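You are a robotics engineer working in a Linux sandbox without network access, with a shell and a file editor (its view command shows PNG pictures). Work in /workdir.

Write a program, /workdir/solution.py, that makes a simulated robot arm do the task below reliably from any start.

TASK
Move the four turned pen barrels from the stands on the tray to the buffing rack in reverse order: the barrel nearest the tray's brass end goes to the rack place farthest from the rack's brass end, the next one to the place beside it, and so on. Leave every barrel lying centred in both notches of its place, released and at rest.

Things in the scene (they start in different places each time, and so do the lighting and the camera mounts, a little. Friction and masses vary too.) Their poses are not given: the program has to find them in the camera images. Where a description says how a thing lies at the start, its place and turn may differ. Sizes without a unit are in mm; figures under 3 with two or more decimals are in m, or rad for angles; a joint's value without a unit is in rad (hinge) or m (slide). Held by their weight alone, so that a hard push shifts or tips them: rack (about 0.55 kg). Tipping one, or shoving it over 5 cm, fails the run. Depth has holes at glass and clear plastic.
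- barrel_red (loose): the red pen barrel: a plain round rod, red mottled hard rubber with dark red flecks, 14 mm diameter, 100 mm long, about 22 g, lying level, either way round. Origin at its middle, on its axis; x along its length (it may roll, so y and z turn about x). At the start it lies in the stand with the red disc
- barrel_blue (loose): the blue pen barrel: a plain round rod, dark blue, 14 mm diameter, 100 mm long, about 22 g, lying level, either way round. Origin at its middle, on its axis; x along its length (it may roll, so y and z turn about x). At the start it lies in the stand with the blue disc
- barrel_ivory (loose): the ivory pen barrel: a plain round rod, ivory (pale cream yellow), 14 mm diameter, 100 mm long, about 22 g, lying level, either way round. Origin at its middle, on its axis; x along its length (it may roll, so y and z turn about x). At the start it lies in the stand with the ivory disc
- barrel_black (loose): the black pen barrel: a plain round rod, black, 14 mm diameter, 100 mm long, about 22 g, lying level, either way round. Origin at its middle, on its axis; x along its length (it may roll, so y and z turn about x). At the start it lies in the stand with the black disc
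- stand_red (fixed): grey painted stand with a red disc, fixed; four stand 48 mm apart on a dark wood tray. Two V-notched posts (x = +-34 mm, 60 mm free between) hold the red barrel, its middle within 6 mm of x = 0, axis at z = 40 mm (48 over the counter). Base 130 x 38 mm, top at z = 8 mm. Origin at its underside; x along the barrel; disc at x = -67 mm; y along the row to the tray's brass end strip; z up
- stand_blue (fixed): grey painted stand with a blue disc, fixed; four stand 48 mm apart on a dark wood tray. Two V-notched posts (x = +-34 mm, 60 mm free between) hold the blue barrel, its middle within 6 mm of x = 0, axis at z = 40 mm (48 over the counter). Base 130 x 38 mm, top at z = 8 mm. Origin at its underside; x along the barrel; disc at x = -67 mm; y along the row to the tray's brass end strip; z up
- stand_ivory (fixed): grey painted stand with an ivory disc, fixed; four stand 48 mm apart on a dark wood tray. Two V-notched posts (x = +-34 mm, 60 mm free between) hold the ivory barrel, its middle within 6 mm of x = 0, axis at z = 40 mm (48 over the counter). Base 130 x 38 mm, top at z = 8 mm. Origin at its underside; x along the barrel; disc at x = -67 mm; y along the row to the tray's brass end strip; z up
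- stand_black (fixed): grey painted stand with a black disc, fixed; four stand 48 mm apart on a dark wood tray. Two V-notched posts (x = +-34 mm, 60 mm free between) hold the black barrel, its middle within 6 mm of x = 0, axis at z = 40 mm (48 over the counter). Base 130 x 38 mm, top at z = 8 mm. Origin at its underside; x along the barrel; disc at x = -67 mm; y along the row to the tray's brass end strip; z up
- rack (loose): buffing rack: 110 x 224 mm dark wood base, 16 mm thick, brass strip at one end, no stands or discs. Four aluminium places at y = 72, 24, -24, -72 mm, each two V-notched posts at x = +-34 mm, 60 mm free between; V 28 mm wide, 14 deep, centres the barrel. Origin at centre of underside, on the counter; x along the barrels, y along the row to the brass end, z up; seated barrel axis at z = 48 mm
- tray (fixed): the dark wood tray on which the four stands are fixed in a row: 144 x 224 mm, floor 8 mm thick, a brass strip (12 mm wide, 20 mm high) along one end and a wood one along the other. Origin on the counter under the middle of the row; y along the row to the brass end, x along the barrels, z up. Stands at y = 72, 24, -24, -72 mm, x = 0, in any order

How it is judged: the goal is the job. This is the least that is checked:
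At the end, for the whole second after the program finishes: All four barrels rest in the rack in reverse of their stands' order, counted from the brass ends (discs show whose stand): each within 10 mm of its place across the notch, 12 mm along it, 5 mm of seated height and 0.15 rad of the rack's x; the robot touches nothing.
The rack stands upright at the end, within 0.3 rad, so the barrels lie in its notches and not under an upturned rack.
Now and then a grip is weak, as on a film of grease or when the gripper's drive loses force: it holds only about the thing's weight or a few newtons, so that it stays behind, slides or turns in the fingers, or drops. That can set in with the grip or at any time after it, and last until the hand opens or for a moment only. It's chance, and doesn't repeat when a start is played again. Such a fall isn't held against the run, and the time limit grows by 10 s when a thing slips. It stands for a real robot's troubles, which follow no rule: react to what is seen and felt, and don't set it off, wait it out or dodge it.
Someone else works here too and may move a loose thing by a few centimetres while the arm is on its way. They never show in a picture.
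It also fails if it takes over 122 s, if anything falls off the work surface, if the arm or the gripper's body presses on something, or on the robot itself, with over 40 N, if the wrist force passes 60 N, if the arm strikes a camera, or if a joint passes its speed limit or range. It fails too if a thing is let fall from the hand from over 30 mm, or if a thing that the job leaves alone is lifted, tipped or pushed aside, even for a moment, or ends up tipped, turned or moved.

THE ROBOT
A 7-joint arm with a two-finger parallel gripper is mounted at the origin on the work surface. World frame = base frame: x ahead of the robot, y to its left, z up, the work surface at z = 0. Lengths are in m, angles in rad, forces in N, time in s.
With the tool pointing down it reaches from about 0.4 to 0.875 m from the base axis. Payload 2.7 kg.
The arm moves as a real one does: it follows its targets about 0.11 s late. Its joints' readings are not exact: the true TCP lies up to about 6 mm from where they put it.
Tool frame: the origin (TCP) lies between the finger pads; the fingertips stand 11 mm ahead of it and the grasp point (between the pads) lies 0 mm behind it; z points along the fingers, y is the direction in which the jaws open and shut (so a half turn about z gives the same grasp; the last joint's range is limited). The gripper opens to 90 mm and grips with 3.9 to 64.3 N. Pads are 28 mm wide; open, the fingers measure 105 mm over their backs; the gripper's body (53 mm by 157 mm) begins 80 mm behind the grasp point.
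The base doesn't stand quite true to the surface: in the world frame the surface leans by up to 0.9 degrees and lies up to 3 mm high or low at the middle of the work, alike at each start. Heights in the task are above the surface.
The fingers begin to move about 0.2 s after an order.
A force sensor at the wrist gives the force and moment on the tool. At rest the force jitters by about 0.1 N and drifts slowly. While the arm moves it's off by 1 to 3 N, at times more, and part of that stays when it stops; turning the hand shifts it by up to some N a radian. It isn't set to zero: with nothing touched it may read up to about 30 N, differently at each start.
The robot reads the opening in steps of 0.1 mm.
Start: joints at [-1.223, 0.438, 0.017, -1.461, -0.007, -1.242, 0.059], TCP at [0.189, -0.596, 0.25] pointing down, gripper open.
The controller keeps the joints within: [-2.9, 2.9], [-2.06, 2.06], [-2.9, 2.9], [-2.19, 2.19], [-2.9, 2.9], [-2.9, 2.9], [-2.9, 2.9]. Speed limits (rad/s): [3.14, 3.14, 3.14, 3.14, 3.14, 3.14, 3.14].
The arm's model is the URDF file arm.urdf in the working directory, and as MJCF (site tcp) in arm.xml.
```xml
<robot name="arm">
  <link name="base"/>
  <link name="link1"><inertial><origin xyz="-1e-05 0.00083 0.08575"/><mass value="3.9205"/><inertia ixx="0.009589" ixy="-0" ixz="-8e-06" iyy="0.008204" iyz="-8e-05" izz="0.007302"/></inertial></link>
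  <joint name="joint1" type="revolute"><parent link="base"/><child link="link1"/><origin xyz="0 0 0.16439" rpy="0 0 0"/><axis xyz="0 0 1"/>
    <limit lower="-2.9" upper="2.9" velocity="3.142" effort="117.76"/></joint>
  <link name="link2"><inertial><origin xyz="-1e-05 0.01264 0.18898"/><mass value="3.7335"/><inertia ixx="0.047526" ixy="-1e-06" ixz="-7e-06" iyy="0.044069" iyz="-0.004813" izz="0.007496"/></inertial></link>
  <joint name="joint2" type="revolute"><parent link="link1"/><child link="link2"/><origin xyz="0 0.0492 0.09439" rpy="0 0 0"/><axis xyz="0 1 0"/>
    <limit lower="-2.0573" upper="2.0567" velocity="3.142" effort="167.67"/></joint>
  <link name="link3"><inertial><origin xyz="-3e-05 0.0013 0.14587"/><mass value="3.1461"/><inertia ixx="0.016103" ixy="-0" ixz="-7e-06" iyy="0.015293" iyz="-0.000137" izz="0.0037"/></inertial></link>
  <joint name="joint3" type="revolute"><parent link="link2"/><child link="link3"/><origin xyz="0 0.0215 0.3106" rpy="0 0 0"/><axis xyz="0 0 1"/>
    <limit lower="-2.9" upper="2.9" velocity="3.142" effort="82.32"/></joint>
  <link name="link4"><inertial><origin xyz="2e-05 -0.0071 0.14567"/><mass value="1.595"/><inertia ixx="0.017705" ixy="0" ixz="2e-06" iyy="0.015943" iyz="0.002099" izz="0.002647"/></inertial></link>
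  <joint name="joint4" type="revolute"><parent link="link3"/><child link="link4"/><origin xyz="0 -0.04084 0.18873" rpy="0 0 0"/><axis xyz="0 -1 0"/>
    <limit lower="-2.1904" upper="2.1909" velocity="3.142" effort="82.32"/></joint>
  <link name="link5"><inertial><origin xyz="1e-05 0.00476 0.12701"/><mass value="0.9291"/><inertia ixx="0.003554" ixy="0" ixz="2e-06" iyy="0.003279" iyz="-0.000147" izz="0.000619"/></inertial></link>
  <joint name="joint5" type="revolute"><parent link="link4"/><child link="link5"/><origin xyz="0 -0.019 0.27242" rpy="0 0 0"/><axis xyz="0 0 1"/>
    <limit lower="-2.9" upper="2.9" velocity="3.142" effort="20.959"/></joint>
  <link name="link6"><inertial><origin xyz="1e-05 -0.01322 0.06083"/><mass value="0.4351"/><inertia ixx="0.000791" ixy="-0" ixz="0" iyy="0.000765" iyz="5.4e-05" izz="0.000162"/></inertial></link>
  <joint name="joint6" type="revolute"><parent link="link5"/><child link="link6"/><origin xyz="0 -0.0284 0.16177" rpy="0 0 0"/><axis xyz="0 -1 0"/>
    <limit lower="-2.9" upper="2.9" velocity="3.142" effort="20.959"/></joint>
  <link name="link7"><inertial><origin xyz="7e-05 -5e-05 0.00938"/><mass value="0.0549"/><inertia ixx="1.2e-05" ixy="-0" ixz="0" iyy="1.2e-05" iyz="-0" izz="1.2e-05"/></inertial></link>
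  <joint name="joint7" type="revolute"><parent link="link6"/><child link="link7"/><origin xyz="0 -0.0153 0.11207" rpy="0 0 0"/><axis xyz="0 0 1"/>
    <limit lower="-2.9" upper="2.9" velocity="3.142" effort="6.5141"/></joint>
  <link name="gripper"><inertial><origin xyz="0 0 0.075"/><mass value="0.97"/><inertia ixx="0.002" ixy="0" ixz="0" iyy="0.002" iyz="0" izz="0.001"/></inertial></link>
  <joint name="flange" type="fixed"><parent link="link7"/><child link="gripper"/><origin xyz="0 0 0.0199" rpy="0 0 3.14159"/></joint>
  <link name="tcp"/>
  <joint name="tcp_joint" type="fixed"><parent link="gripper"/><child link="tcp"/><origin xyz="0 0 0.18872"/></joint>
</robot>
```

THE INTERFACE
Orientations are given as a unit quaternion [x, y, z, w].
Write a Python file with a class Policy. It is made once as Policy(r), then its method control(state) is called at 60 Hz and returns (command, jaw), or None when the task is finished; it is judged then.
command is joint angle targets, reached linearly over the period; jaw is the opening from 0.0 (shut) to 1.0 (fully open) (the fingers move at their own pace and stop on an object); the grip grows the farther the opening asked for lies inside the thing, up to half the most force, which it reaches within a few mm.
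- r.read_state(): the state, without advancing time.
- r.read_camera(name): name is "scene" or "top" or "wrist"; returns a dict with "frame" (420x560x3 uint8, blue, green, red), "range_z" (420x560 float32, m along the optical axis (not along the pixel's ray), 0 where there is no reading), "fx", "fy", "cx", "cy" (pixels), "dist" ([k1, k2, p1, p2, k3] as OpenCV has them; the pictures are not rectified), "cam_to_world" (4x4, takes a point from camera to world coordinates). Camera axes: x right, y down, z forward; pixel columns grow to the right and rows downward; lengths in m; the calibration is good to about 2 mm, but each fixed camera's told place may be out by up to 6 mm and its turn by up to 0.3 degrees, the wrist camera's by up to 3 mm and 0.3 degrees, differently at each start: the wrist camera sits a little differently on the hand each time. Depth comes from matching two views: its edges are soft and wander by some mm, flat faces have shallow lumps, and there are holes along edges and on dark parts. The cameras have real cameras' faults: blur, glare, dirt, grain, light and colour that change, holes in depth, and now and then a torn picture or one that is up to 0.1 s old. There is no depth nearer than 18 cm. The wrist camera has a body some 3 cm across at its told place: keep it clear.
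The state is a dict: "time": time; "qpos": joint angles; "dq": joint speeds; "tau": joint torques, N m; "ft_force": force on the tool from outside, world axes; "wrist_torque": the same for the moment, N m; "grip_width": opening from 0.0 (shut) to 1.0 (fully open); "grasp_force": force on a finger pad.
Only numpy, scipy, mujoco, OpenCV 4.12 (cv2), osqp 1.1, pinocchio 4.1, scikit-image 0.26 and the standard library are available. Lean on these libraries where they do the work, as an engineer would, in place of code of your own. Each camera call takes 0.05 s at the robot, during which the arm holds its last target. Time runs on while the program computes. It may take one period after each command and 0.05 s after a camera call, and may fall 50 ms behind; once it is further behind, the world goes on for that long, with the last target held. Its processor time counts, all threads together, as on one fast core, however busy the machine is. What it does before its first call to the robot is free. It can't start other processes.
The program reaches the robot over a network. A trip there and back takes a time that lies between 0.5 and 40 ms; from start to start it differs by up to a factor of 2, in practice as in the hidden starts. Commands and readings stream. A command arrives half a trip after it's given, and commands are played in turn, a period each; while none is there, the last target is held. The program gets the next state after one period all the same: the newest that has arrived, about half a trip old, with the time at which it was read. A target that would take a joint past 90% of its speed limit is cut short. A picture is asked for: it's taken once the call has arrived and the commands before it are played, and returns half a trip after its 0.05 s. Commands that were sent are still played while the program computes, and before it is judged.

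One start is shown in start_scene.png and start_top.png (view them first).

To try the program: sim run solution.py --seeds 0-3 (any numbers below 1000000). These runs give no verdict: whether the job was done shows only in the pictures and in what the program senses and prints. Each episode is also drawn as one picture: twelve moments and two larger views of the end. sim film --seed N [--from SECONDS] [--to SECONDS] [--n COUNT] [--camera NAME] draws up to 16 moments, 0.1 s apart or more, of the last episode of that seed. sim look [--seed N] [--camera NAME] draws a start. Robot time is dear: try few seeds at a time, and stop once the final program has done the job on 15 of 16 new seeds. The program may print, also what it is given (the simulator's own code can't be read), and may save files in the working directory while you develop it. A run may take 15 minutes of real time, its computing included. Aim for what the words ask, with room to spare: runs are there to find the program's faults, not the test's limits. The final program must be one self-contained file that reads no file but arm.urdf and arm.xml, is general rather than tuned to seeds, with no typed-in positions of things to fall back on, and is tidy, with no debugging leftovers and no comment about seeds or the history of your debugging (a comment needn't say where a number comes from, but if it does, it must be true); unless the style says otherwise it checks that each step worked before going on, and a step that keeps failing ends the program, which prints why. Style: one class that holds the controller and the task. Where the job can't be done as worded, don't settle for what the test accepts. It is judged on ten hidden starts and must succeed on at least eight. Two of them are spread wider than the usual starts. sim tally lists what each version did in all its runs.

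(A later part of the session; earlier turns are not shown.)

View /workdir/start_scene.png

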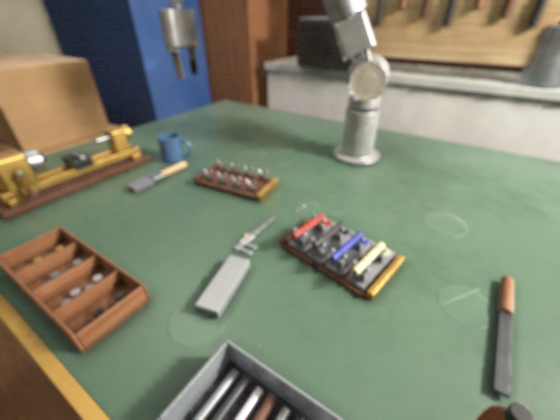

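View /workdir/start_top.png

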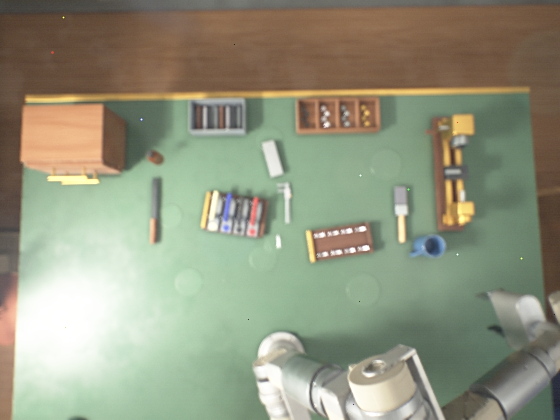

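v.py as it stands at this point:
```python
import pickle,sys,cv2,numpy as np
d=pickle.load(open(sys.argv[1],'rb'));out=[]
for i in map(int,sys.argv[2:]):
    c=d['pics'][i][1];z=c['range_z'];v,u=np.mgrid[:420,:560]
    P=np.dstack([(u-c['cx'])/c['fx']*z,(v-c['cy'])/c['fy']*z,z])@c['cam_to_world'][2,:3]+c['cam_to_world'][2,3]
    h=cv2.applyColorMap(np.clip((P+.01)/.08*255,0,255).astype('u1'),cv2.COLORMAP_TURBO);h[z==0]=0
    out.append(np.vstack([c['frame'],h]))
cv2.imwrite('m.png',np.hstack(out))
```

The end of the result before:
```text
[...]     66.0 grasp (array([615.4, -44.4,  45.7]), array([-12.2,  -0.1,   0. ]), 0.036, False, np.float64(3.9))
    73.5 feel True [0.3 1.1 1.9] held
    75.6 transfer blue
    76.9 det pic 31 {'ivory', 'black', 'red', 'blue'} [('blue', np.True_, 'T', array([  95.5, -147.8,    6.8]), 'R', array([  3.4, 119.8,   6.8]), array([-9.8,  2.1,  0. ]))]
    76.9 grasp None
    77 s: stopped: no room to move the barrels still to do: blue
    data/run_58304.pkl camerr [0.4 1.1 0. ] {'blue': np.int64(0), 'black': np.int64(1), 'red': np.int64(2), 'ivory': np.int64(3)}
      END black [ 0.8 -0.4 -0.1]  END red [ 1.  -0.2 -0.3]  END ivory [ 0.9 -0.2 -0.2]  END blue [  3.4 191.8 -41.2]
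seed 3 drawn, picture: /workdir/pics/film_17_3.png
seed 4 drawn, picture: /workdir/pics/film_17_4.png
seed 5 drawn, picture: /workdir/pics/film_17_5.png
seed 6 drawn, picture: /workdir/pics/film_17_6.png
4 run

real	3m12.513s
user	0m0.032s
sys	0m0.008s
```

```bash
cd /workdir; python3 v.py data/run_47041.pkl 8 20 23 25; cp m.png m0.png; python3 v.py data/run_47041.pkl 24 26 27 28; cp m.png m1.png; python3 v.py data/run_58304.pkl 9 22; cp m.png m2.png;  python3 v.py data/run_47833.pkl 8 18; python3 -c "
import cv2,numpy as np
cv2.imwrite('m.png',np.vstack([cv2.imread('m0.png'),np.hstack([cv2.imread('m2.png'),cv2.imread('m.png')])]))
import pickle
np.set_printoptions(precision=2,suppress=True,linewidth=200)
for f,a,b in(('39289',22.7,23.6),('39289',62.5,63.2),('47833',20.9,21.6)):
  L=pickle.load(open('data/run_%s.pkl'%f,'rb'))['log']
  M=L[(L[:,0]>a)&(L[:,0]<b)][::2];print(np.c_[M[:,0],M[:,3]*1e3,M[:,9]*1e3,M[:,10:13],M[:,13:15]*1e3,M[:,15:]])
  i=np.linalg.norm(L[:,10:13]-L[0,10:13],axis=1).argmax();print(L[i,0],L[i,10:13])
"
```

View /workdir/m.png

View /workdir/m1.png

```text
[[22.71 14.67 16.21  2.33 -0.13  0.58 36.06 36.    0.    0.  ]
 [22.74 14.27 15.81  2.87  0.29  0.38 36.06 36.    0.    0.  ]
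 [22.77 13.87 15.42  2.57  0.33  0.14 36.06 36.    0.    0.  ]
 [22.81 13.47 15.02  2.23 -0.05  0.14 36.06 36.    0.    0.  ]
 [22.84 13.07 14.62  2.41  0.07  0.12 36.06 36.    0.    0.  ]
 [22.88 12.67 14.21  2.28  0.09 -0.13 36.06 36.    0.    0.  ]
 [22.91 12.27 13.82  2.24  0.3   0.42 36.06 36.    0.    0.  ]
 [22.94 11.87 13.42  2.41 -0.07  0.93 36.06 36.    0.    0.  ]
 [22.98 11.47 13.01  2.43  0.22  0.32 36.06 36.    0.    0.  ]
 [23.01 11.07 12.62  2.81 -0.19  0.1  36.06 36.    0.    0.  ]
 [23.04 10.67 12.21  2.76  0.14  0.14 36.06 36.    0.    0.  ]
 [23.07 10.27 11.82  2.28  0.41 -0.06 36.06 36.    0.    0.  ]
 [23.11  9.87 11.42  2.1   0.17  0.12 36.06 36.    0.    0.  ]
 [23.14  9.51 11.02  2.41 -0.23  0.42 36.06 36.    0.    0.  ]
 [23.18  9.27 10.66  1.58 -0.4   3.93 36.06 36.    2.28  0.  ]
 [23.21 11.14 10.61  0.87 -0.26  6.72 35.93 36.    3.31  0.  ]
 [23.24 11.14 10.62  0.88 -0.01  6.06 35.93 36.    2.97  0.  ]
 [23.27 11.14 10.61  0.96 -0.09  6.01 35.93 36.    2.91  0.  ]
 [23.31 11.14 10.62  1.17 -0.03  5.98 35.93 36.    2.89  0.  ]
 [23.34 11.14 10.62  1.31 -0.11  6.01 35.93 36.    2.9   0.  ]
 [23.38 11.14 10.62  1.32 -0.08  6.04 35.93 36.    2.91  0.  ]
 [23.41 11.14 10.62  1.19 -0.06  6.   35.93 36.    2.9   0.  ]
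 [23.44 11.14 10.62  1.37  0.02  6.03 35.93  0.    2.9   0.  ]
 [23.48 11.14 10.62  1.24  0.05  5.93 35.93  0.    2.89  0.  ]
 [23.51 11.14 10.62  1.25 -0.09  5.9  35.93  0.    2.89  0.  ]
 [23.54 11.14 10.62  1.26  0.    5.94 35.93  0.    2.89  0.  ]
 [23.57 11.14 10.62  1.28  0.01  5.91 35.93  0.    2.89  0.  ]]
63.4083 [-3.59 16.78 31.12]
[[62.51 12.83 14.37  2.2   0.1   0.41 36.06 36.    0.    0.  ]
 [62.54 12.43 13.96  2.21 -0.11  0.27 36.06 36.    0.    0.  ]
 [62.58 12.03 13.57  2.05  0.03  0.36 36.06 36.    0.    0.  ]
 [62.61 11.63 13.17  2.02  0.39  0.79 36.06 36.    0.    0.  ]
 [62.64 11.23 12.77  2.29  0.02  0.63 36.06 36.    0.    0.  ]
 [62.67 10.83 12.37  2.5   0.1   0.38 36.06 36.    0.    0.  ]
 [62.71 10.43 11.97  2.29  0.35  0.04 36.06 36.    0.    0.  ]
 [62.74 10.03 11.57  2.55  0.33 -0.12 36.06 36.    0.    0.  ]
 [62.77  9.63 11.17  2.32  0.07  0.21 36.06 36.    0.    0.  ]
 [62.81  9.33 10.77  2.56  0.07  0.43 36.06 36.    0.    0.  ]
 [62.84 10.91 10.41  1.51  0.14  6.69 36.06 36.    3.42  0.  ]
 [62.88 10.91 10.33  0.36  1.29 14.85 36.06 36.    7.25  0.  ]
 [62.91 10.91 10.33  0.57  1.16 14.62 36.06 36.    7.1   0.  ]
 [62.94 10.91 10.33  0.37  1.09 14.53 36.06 36.    7.09  0.  ]
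 [62.98 10.91 10.33  0.34  1.16 14.66 36.06 36.    7.12  0.  ]
 [63.01 10.91 10.33  0.27  1.   14.63 36.06 36.    7.14  0.  ]
 [63.04 10.91 10.33  0.3   1.13 14.65 36.06 36.    7.15  0.  ]
 [63.08 10.91 10.33  0.28  1.03 14.6  36.06 36.    7.15  0.  ]
 [63.11 10.91 10.33  0.26  1.1  14.7  36.06  0.    7.15  0.  ]
 [63.14 10.91 10.33  0.36  1.07 14.64 36.06  0.    7.15  0.  ]
 [63.17 10.91 10.33  0.23  1.14 14.73 36.06  0.    7.15  0.  ]]
63.4083 [-3.59 16.78 31.12]
[[20.91 15.25 16.8   1.08 -6.31 -0.64 19.94 20.    0.    0.  ]
 [20.94 14.85 16.4   1.43 -6.08 -0.5  19.94 20.    0.    0.  ]
 [20.98 14.45 15.99  1.2  -6.18 -0.78 19.94 20.    0.    0.  ]
 [21.01 14.05 15.59  1.3  -6.09 -0.77 19.94 20.    0.    0.  ]
 [21.04 13.64 15.18  0.96 -6.24 -0.42 19.94 20.    0.    0.  ]
 [21.07 13.24 14.78  1.16 -6.25 -0.77 19.94 20.    0.    0.  ]
 [21.11 12.84 14.38  1.39 -5.78 -0.44 19.94 20.    0.    0.  ]
 [21.14 12.44 13.98  1.41 -6.14 -0.6  19.94 20.    0.    0.  ]
 [21.18 12.03 13.57  1.67 -6.2  -0.09 19.94 20.    0.    0.  ]
 [21.21 13.85 13.35 -0.29 -5.54  6.59 19.94 20.    3.67  0.  ]
 [21.24 13.85 13.32 -0.96 -5.18  9.09 19.94 20.    4.96  0.  ]
 [21.27 13.85 13.32 -1.76 -5.23 10.18 19.94 20.    5.47  0.  ]
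 [21.31 13.85 13.31 -2.25 -5.17 10.82 19.94 20.    5.82  0.  ]
 [21.34 13.85 13.3  -2.35 -5.02 11.24 19.94 20.    6.02  0.  ]
 [21.38 13.85 13.3  -2.59 -4.96 11.42 19.94 20.    6.1   0.  ]
 [21.41 13.85 13.3  -2.59 -5.06 11.45 19.94 20.    6.12  0.  ]
 [21.44 13.85 13.3  -2.66 -5.1  11.36 19.94 20.    6.12  0.  ]
 [21.48 13.85 13.3  -2.66 -5.12 11.42 19.94  0.    6.12  0.  ]
 [21.51 13.85 13.3  -2.8  -5.1  11.27 19.94  0.    6.12  0.  ]
 [21.54 13.85 13.3  -2.64 -5.   11.38 19.94  0.    6.13  0.  ]
 [21.57 13.85 13.3  -2.73 -5.06 11.48 19.94  0.    6.13  0.  ]]
21.575 [-2.73 -5.06 11.48]
```

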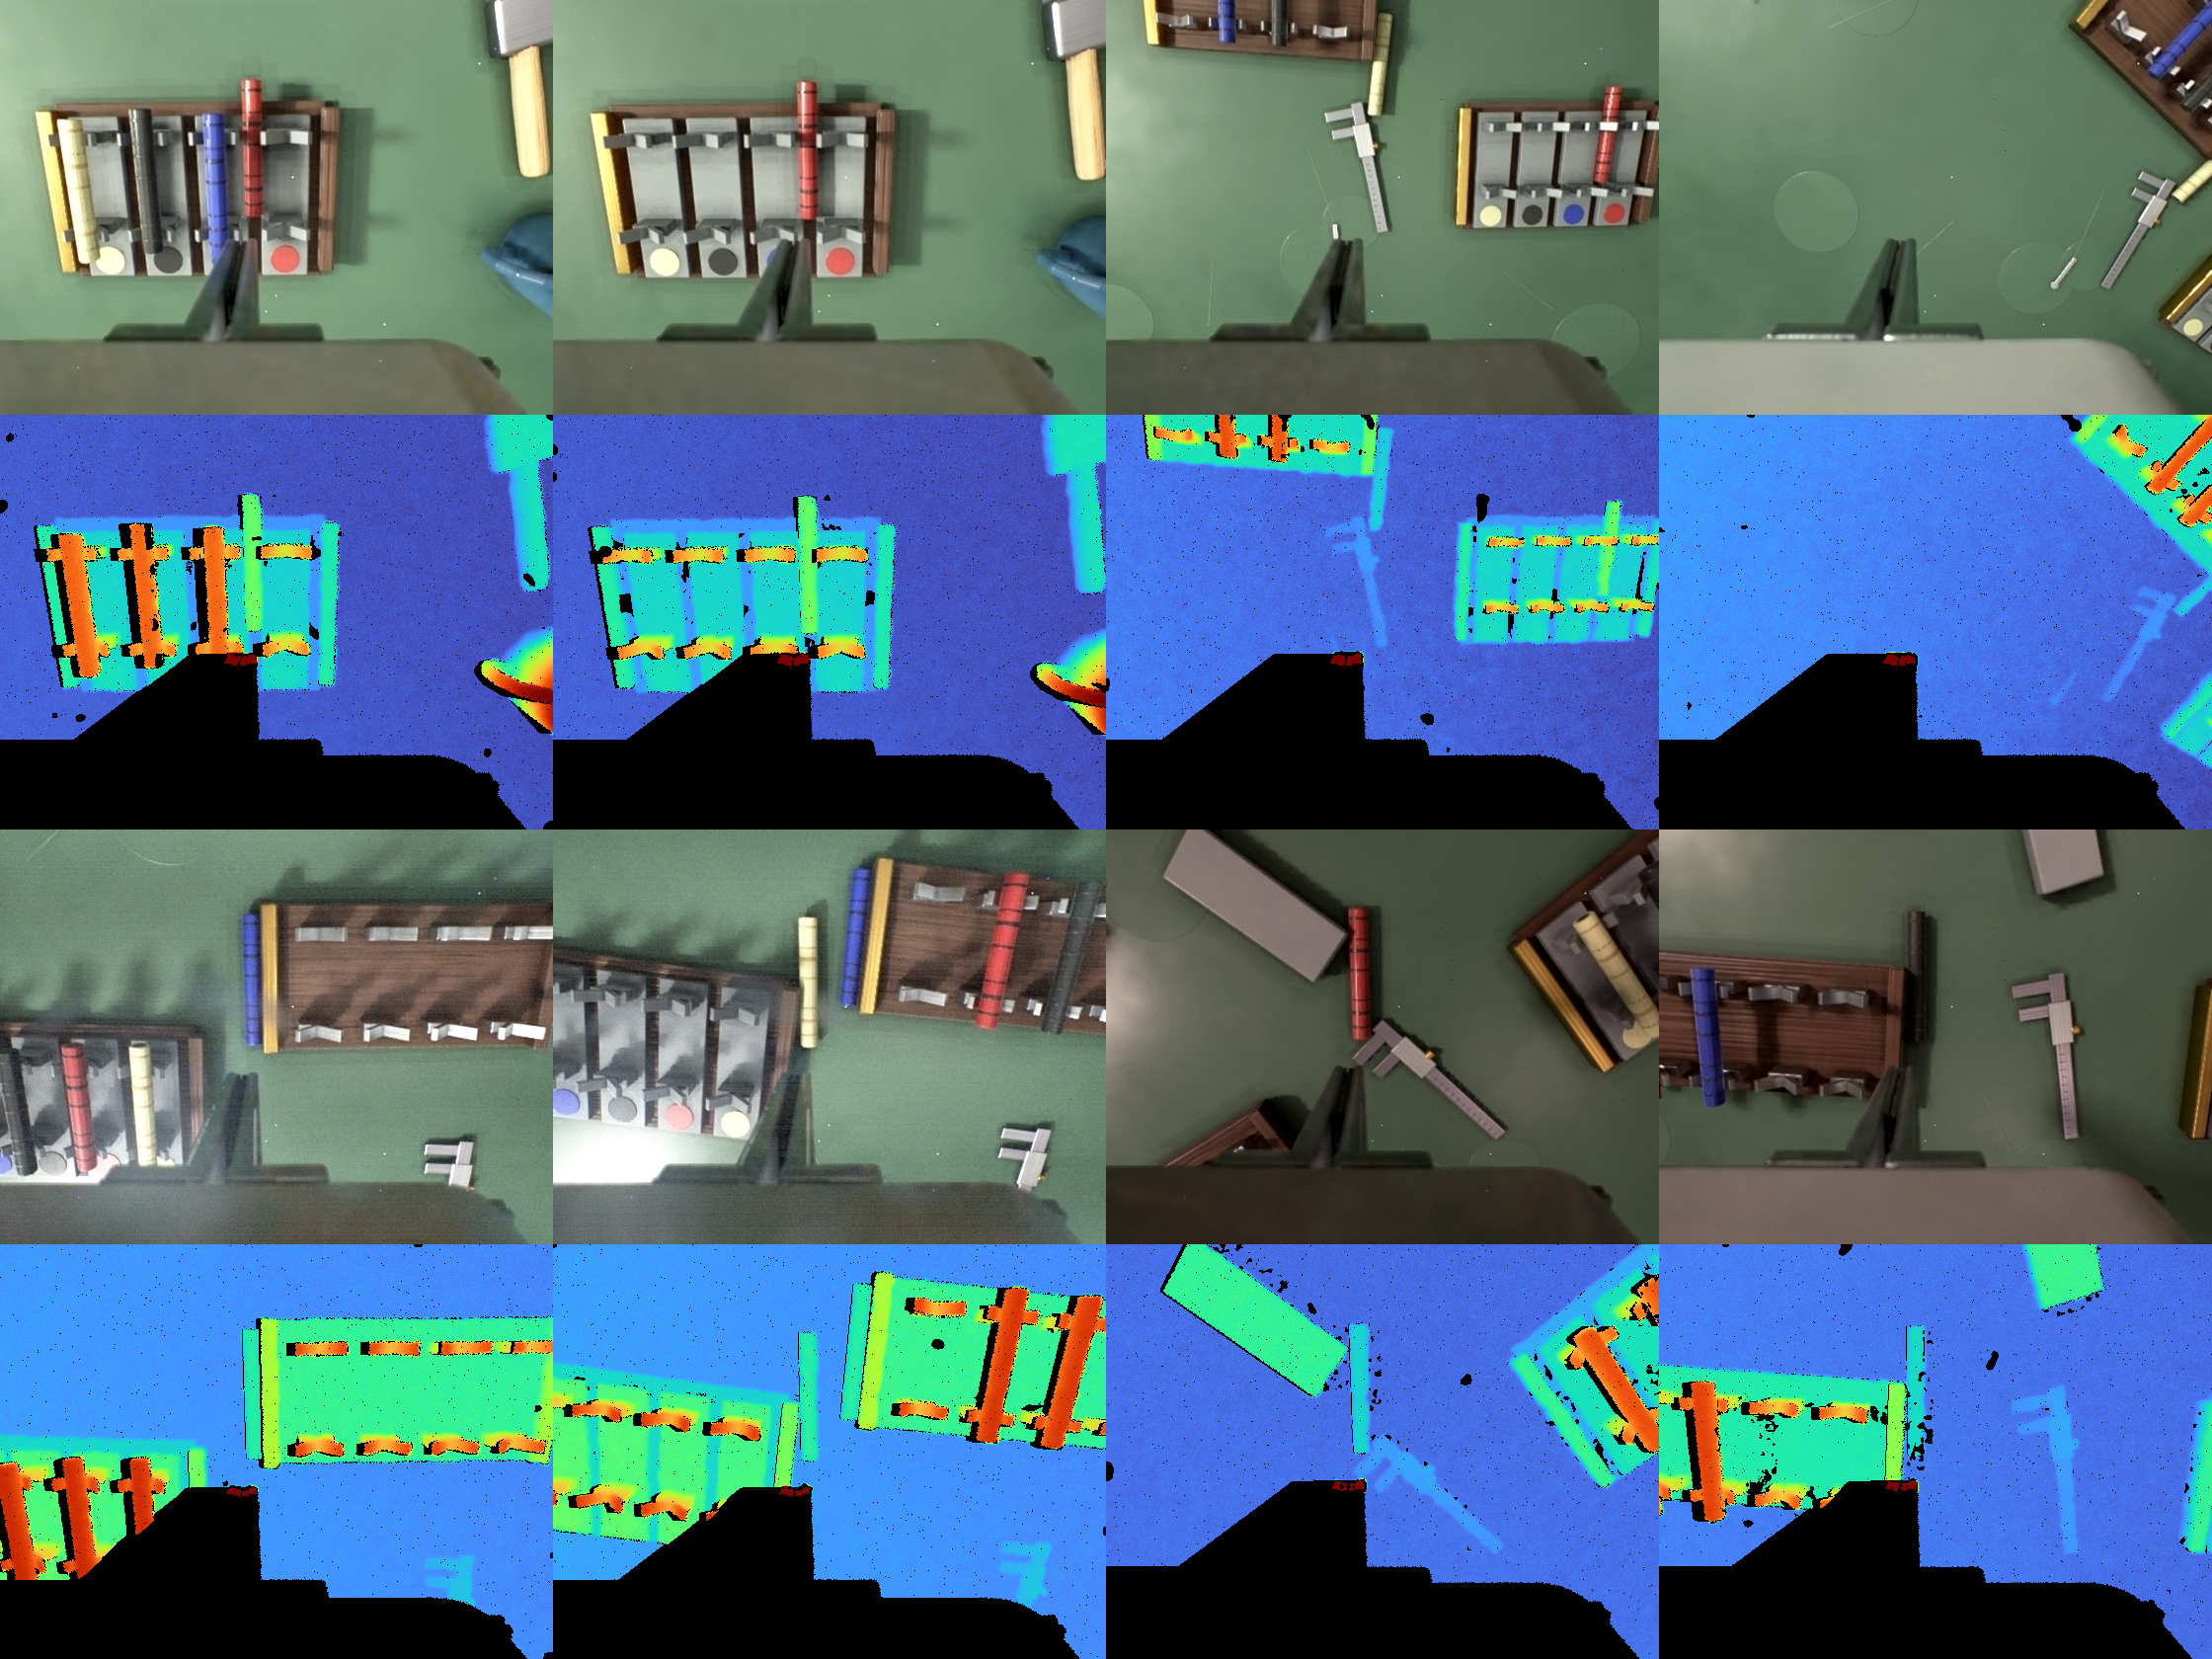

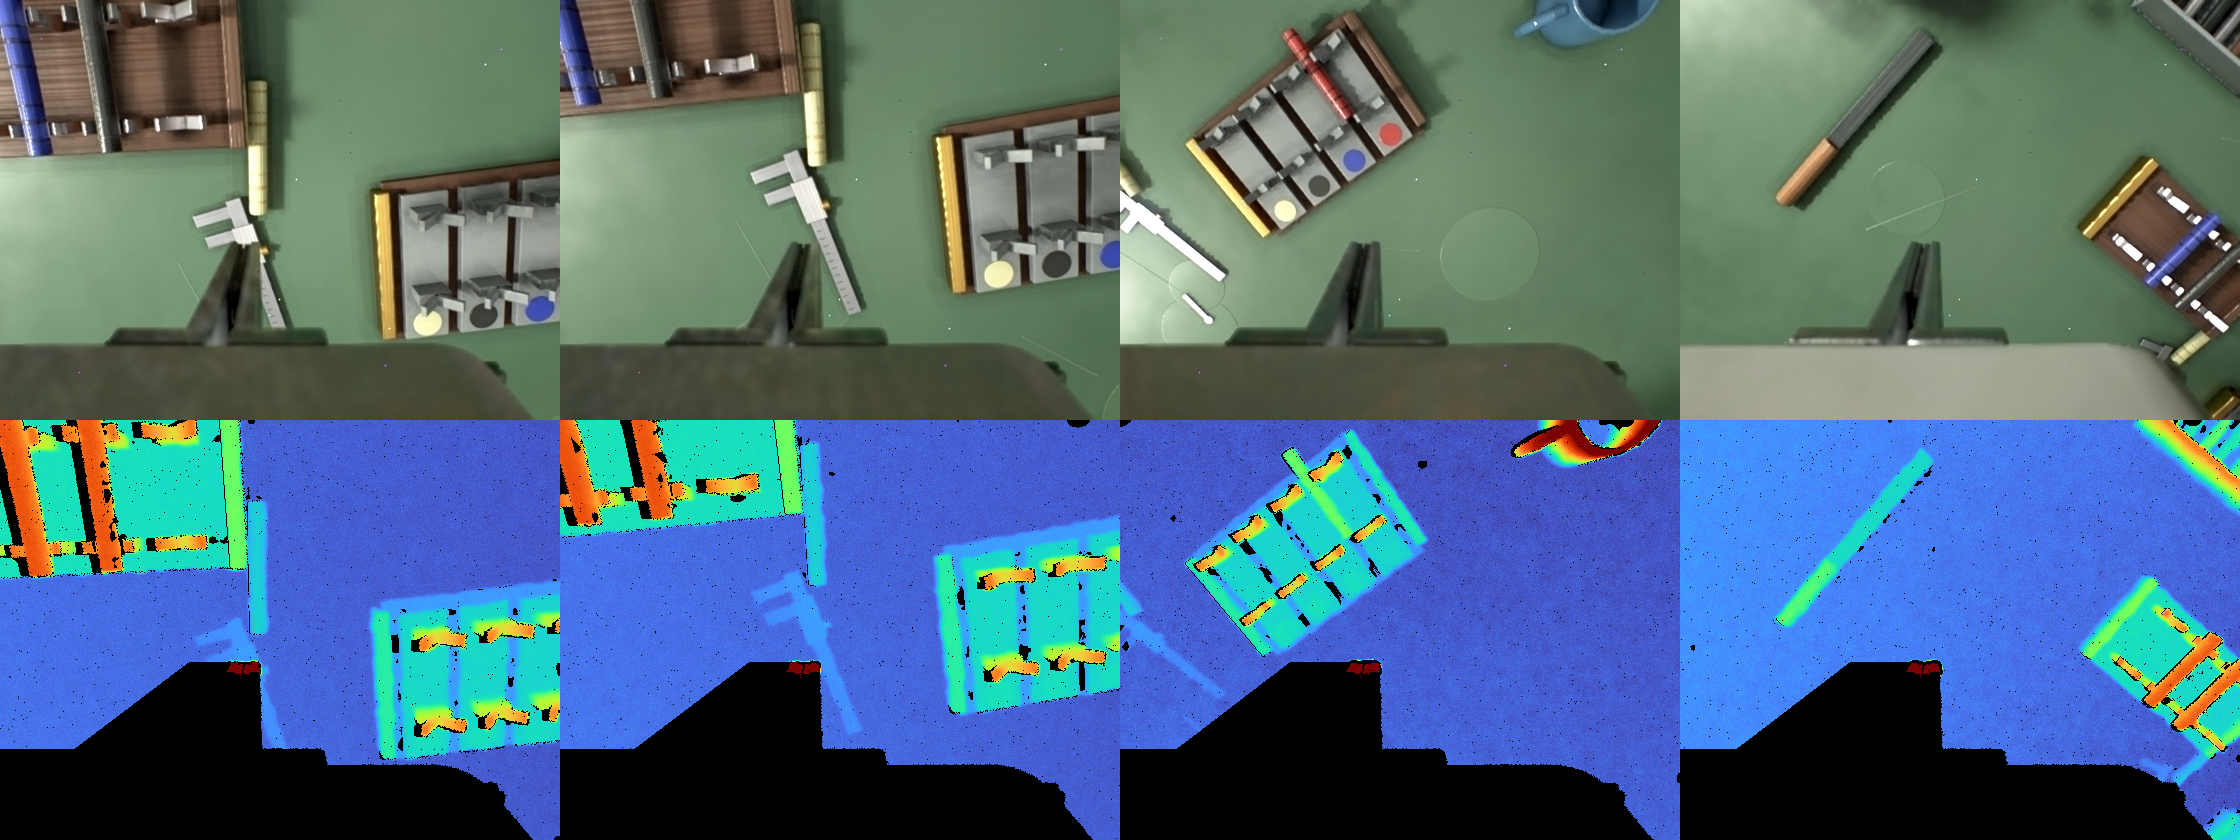

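```bash
cd /workdir; cat > rp.py <<'E'
import pickle,sys,time,numpy as np,solution as S
np.set_printoptions(precision=4,suppress=True,linewidth=200)
class R:
    def read_camera(s,n): return s.c
def load(f,i,d=None):
    d=d or pickle.load(open(f,'rb'));n,c,st,fr=d['pics'][i];r=R();r.c=c;p=S.Policy(r);p.state=st;p.joints=st['qpos'].copy();p.frames={k:v.copy() for k,v in fr.items()}
    p.clutter=d['clutter'];p.clutter_origin=d['co'];p.camera_error=d['ce'];p.plane=np.array([-.006,.005,.006]);list(p.look())
    for k in p.frames:
        if np.linalg.norm(p.frames[k][:2]-p.pose[:2])<.25:p.track(k)
    return p
E
cat > t.py <<'E'
from rp import *
o=S.is_round
def ir(centre,axis,length,points):
    side = np.cross(axis, [0, 0, 1]);side /= np.linalg.norm(side)
    along, across, up = ((points - centre) @ np.array([axis, side, np.cross(side, axis)]).T).T
    back = (abs(along) < length / 2) & (abs(across) < .012) & (up > 0.002) & (up < .012)
    r=o(centre,axis,length,points);print('  round',r,centre,length,back.sum(),np.mean(abs(np.hypot(across[back], up[back]) - .007)<.0012),np.percentile(across[back],[3,97]));return r
S.is_round=ir
for i in(24,26):
    p=load('data/run_47041.pkl',i);print(p.detect_barrels())
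import cv2
d=pickle.load(open('data/run_47041.pkl','rb'))
cv2.imwrite('m.png',np.vstack([cv2.resize(d['pics'][i][1]['frame'][a:a+130,140:400],None,fx=5,fy=5,interpolation=cv2.INTER_CUBIC) for i,a in((20,120),(11,190))]))
E
python3 t.py
```

View /workdir/m.png

```text
  round True [0.6312 0.1228 0.048 ] 0.09032051476032917 3235 0.9928902627511592 [-0.0067  0.0036]
  round True [0.6278 0.0745 0.048 ] 0.08728926168877726 2841 0.9873284054910243 [-0.0065  0.0046]
{'blue', 'black'}
  round True [0.6158 0.1242 0.048 ] 0.05750898916799903 1916 0.9921711899791231 [-0.0035  0.0067]
{'blue'}
```

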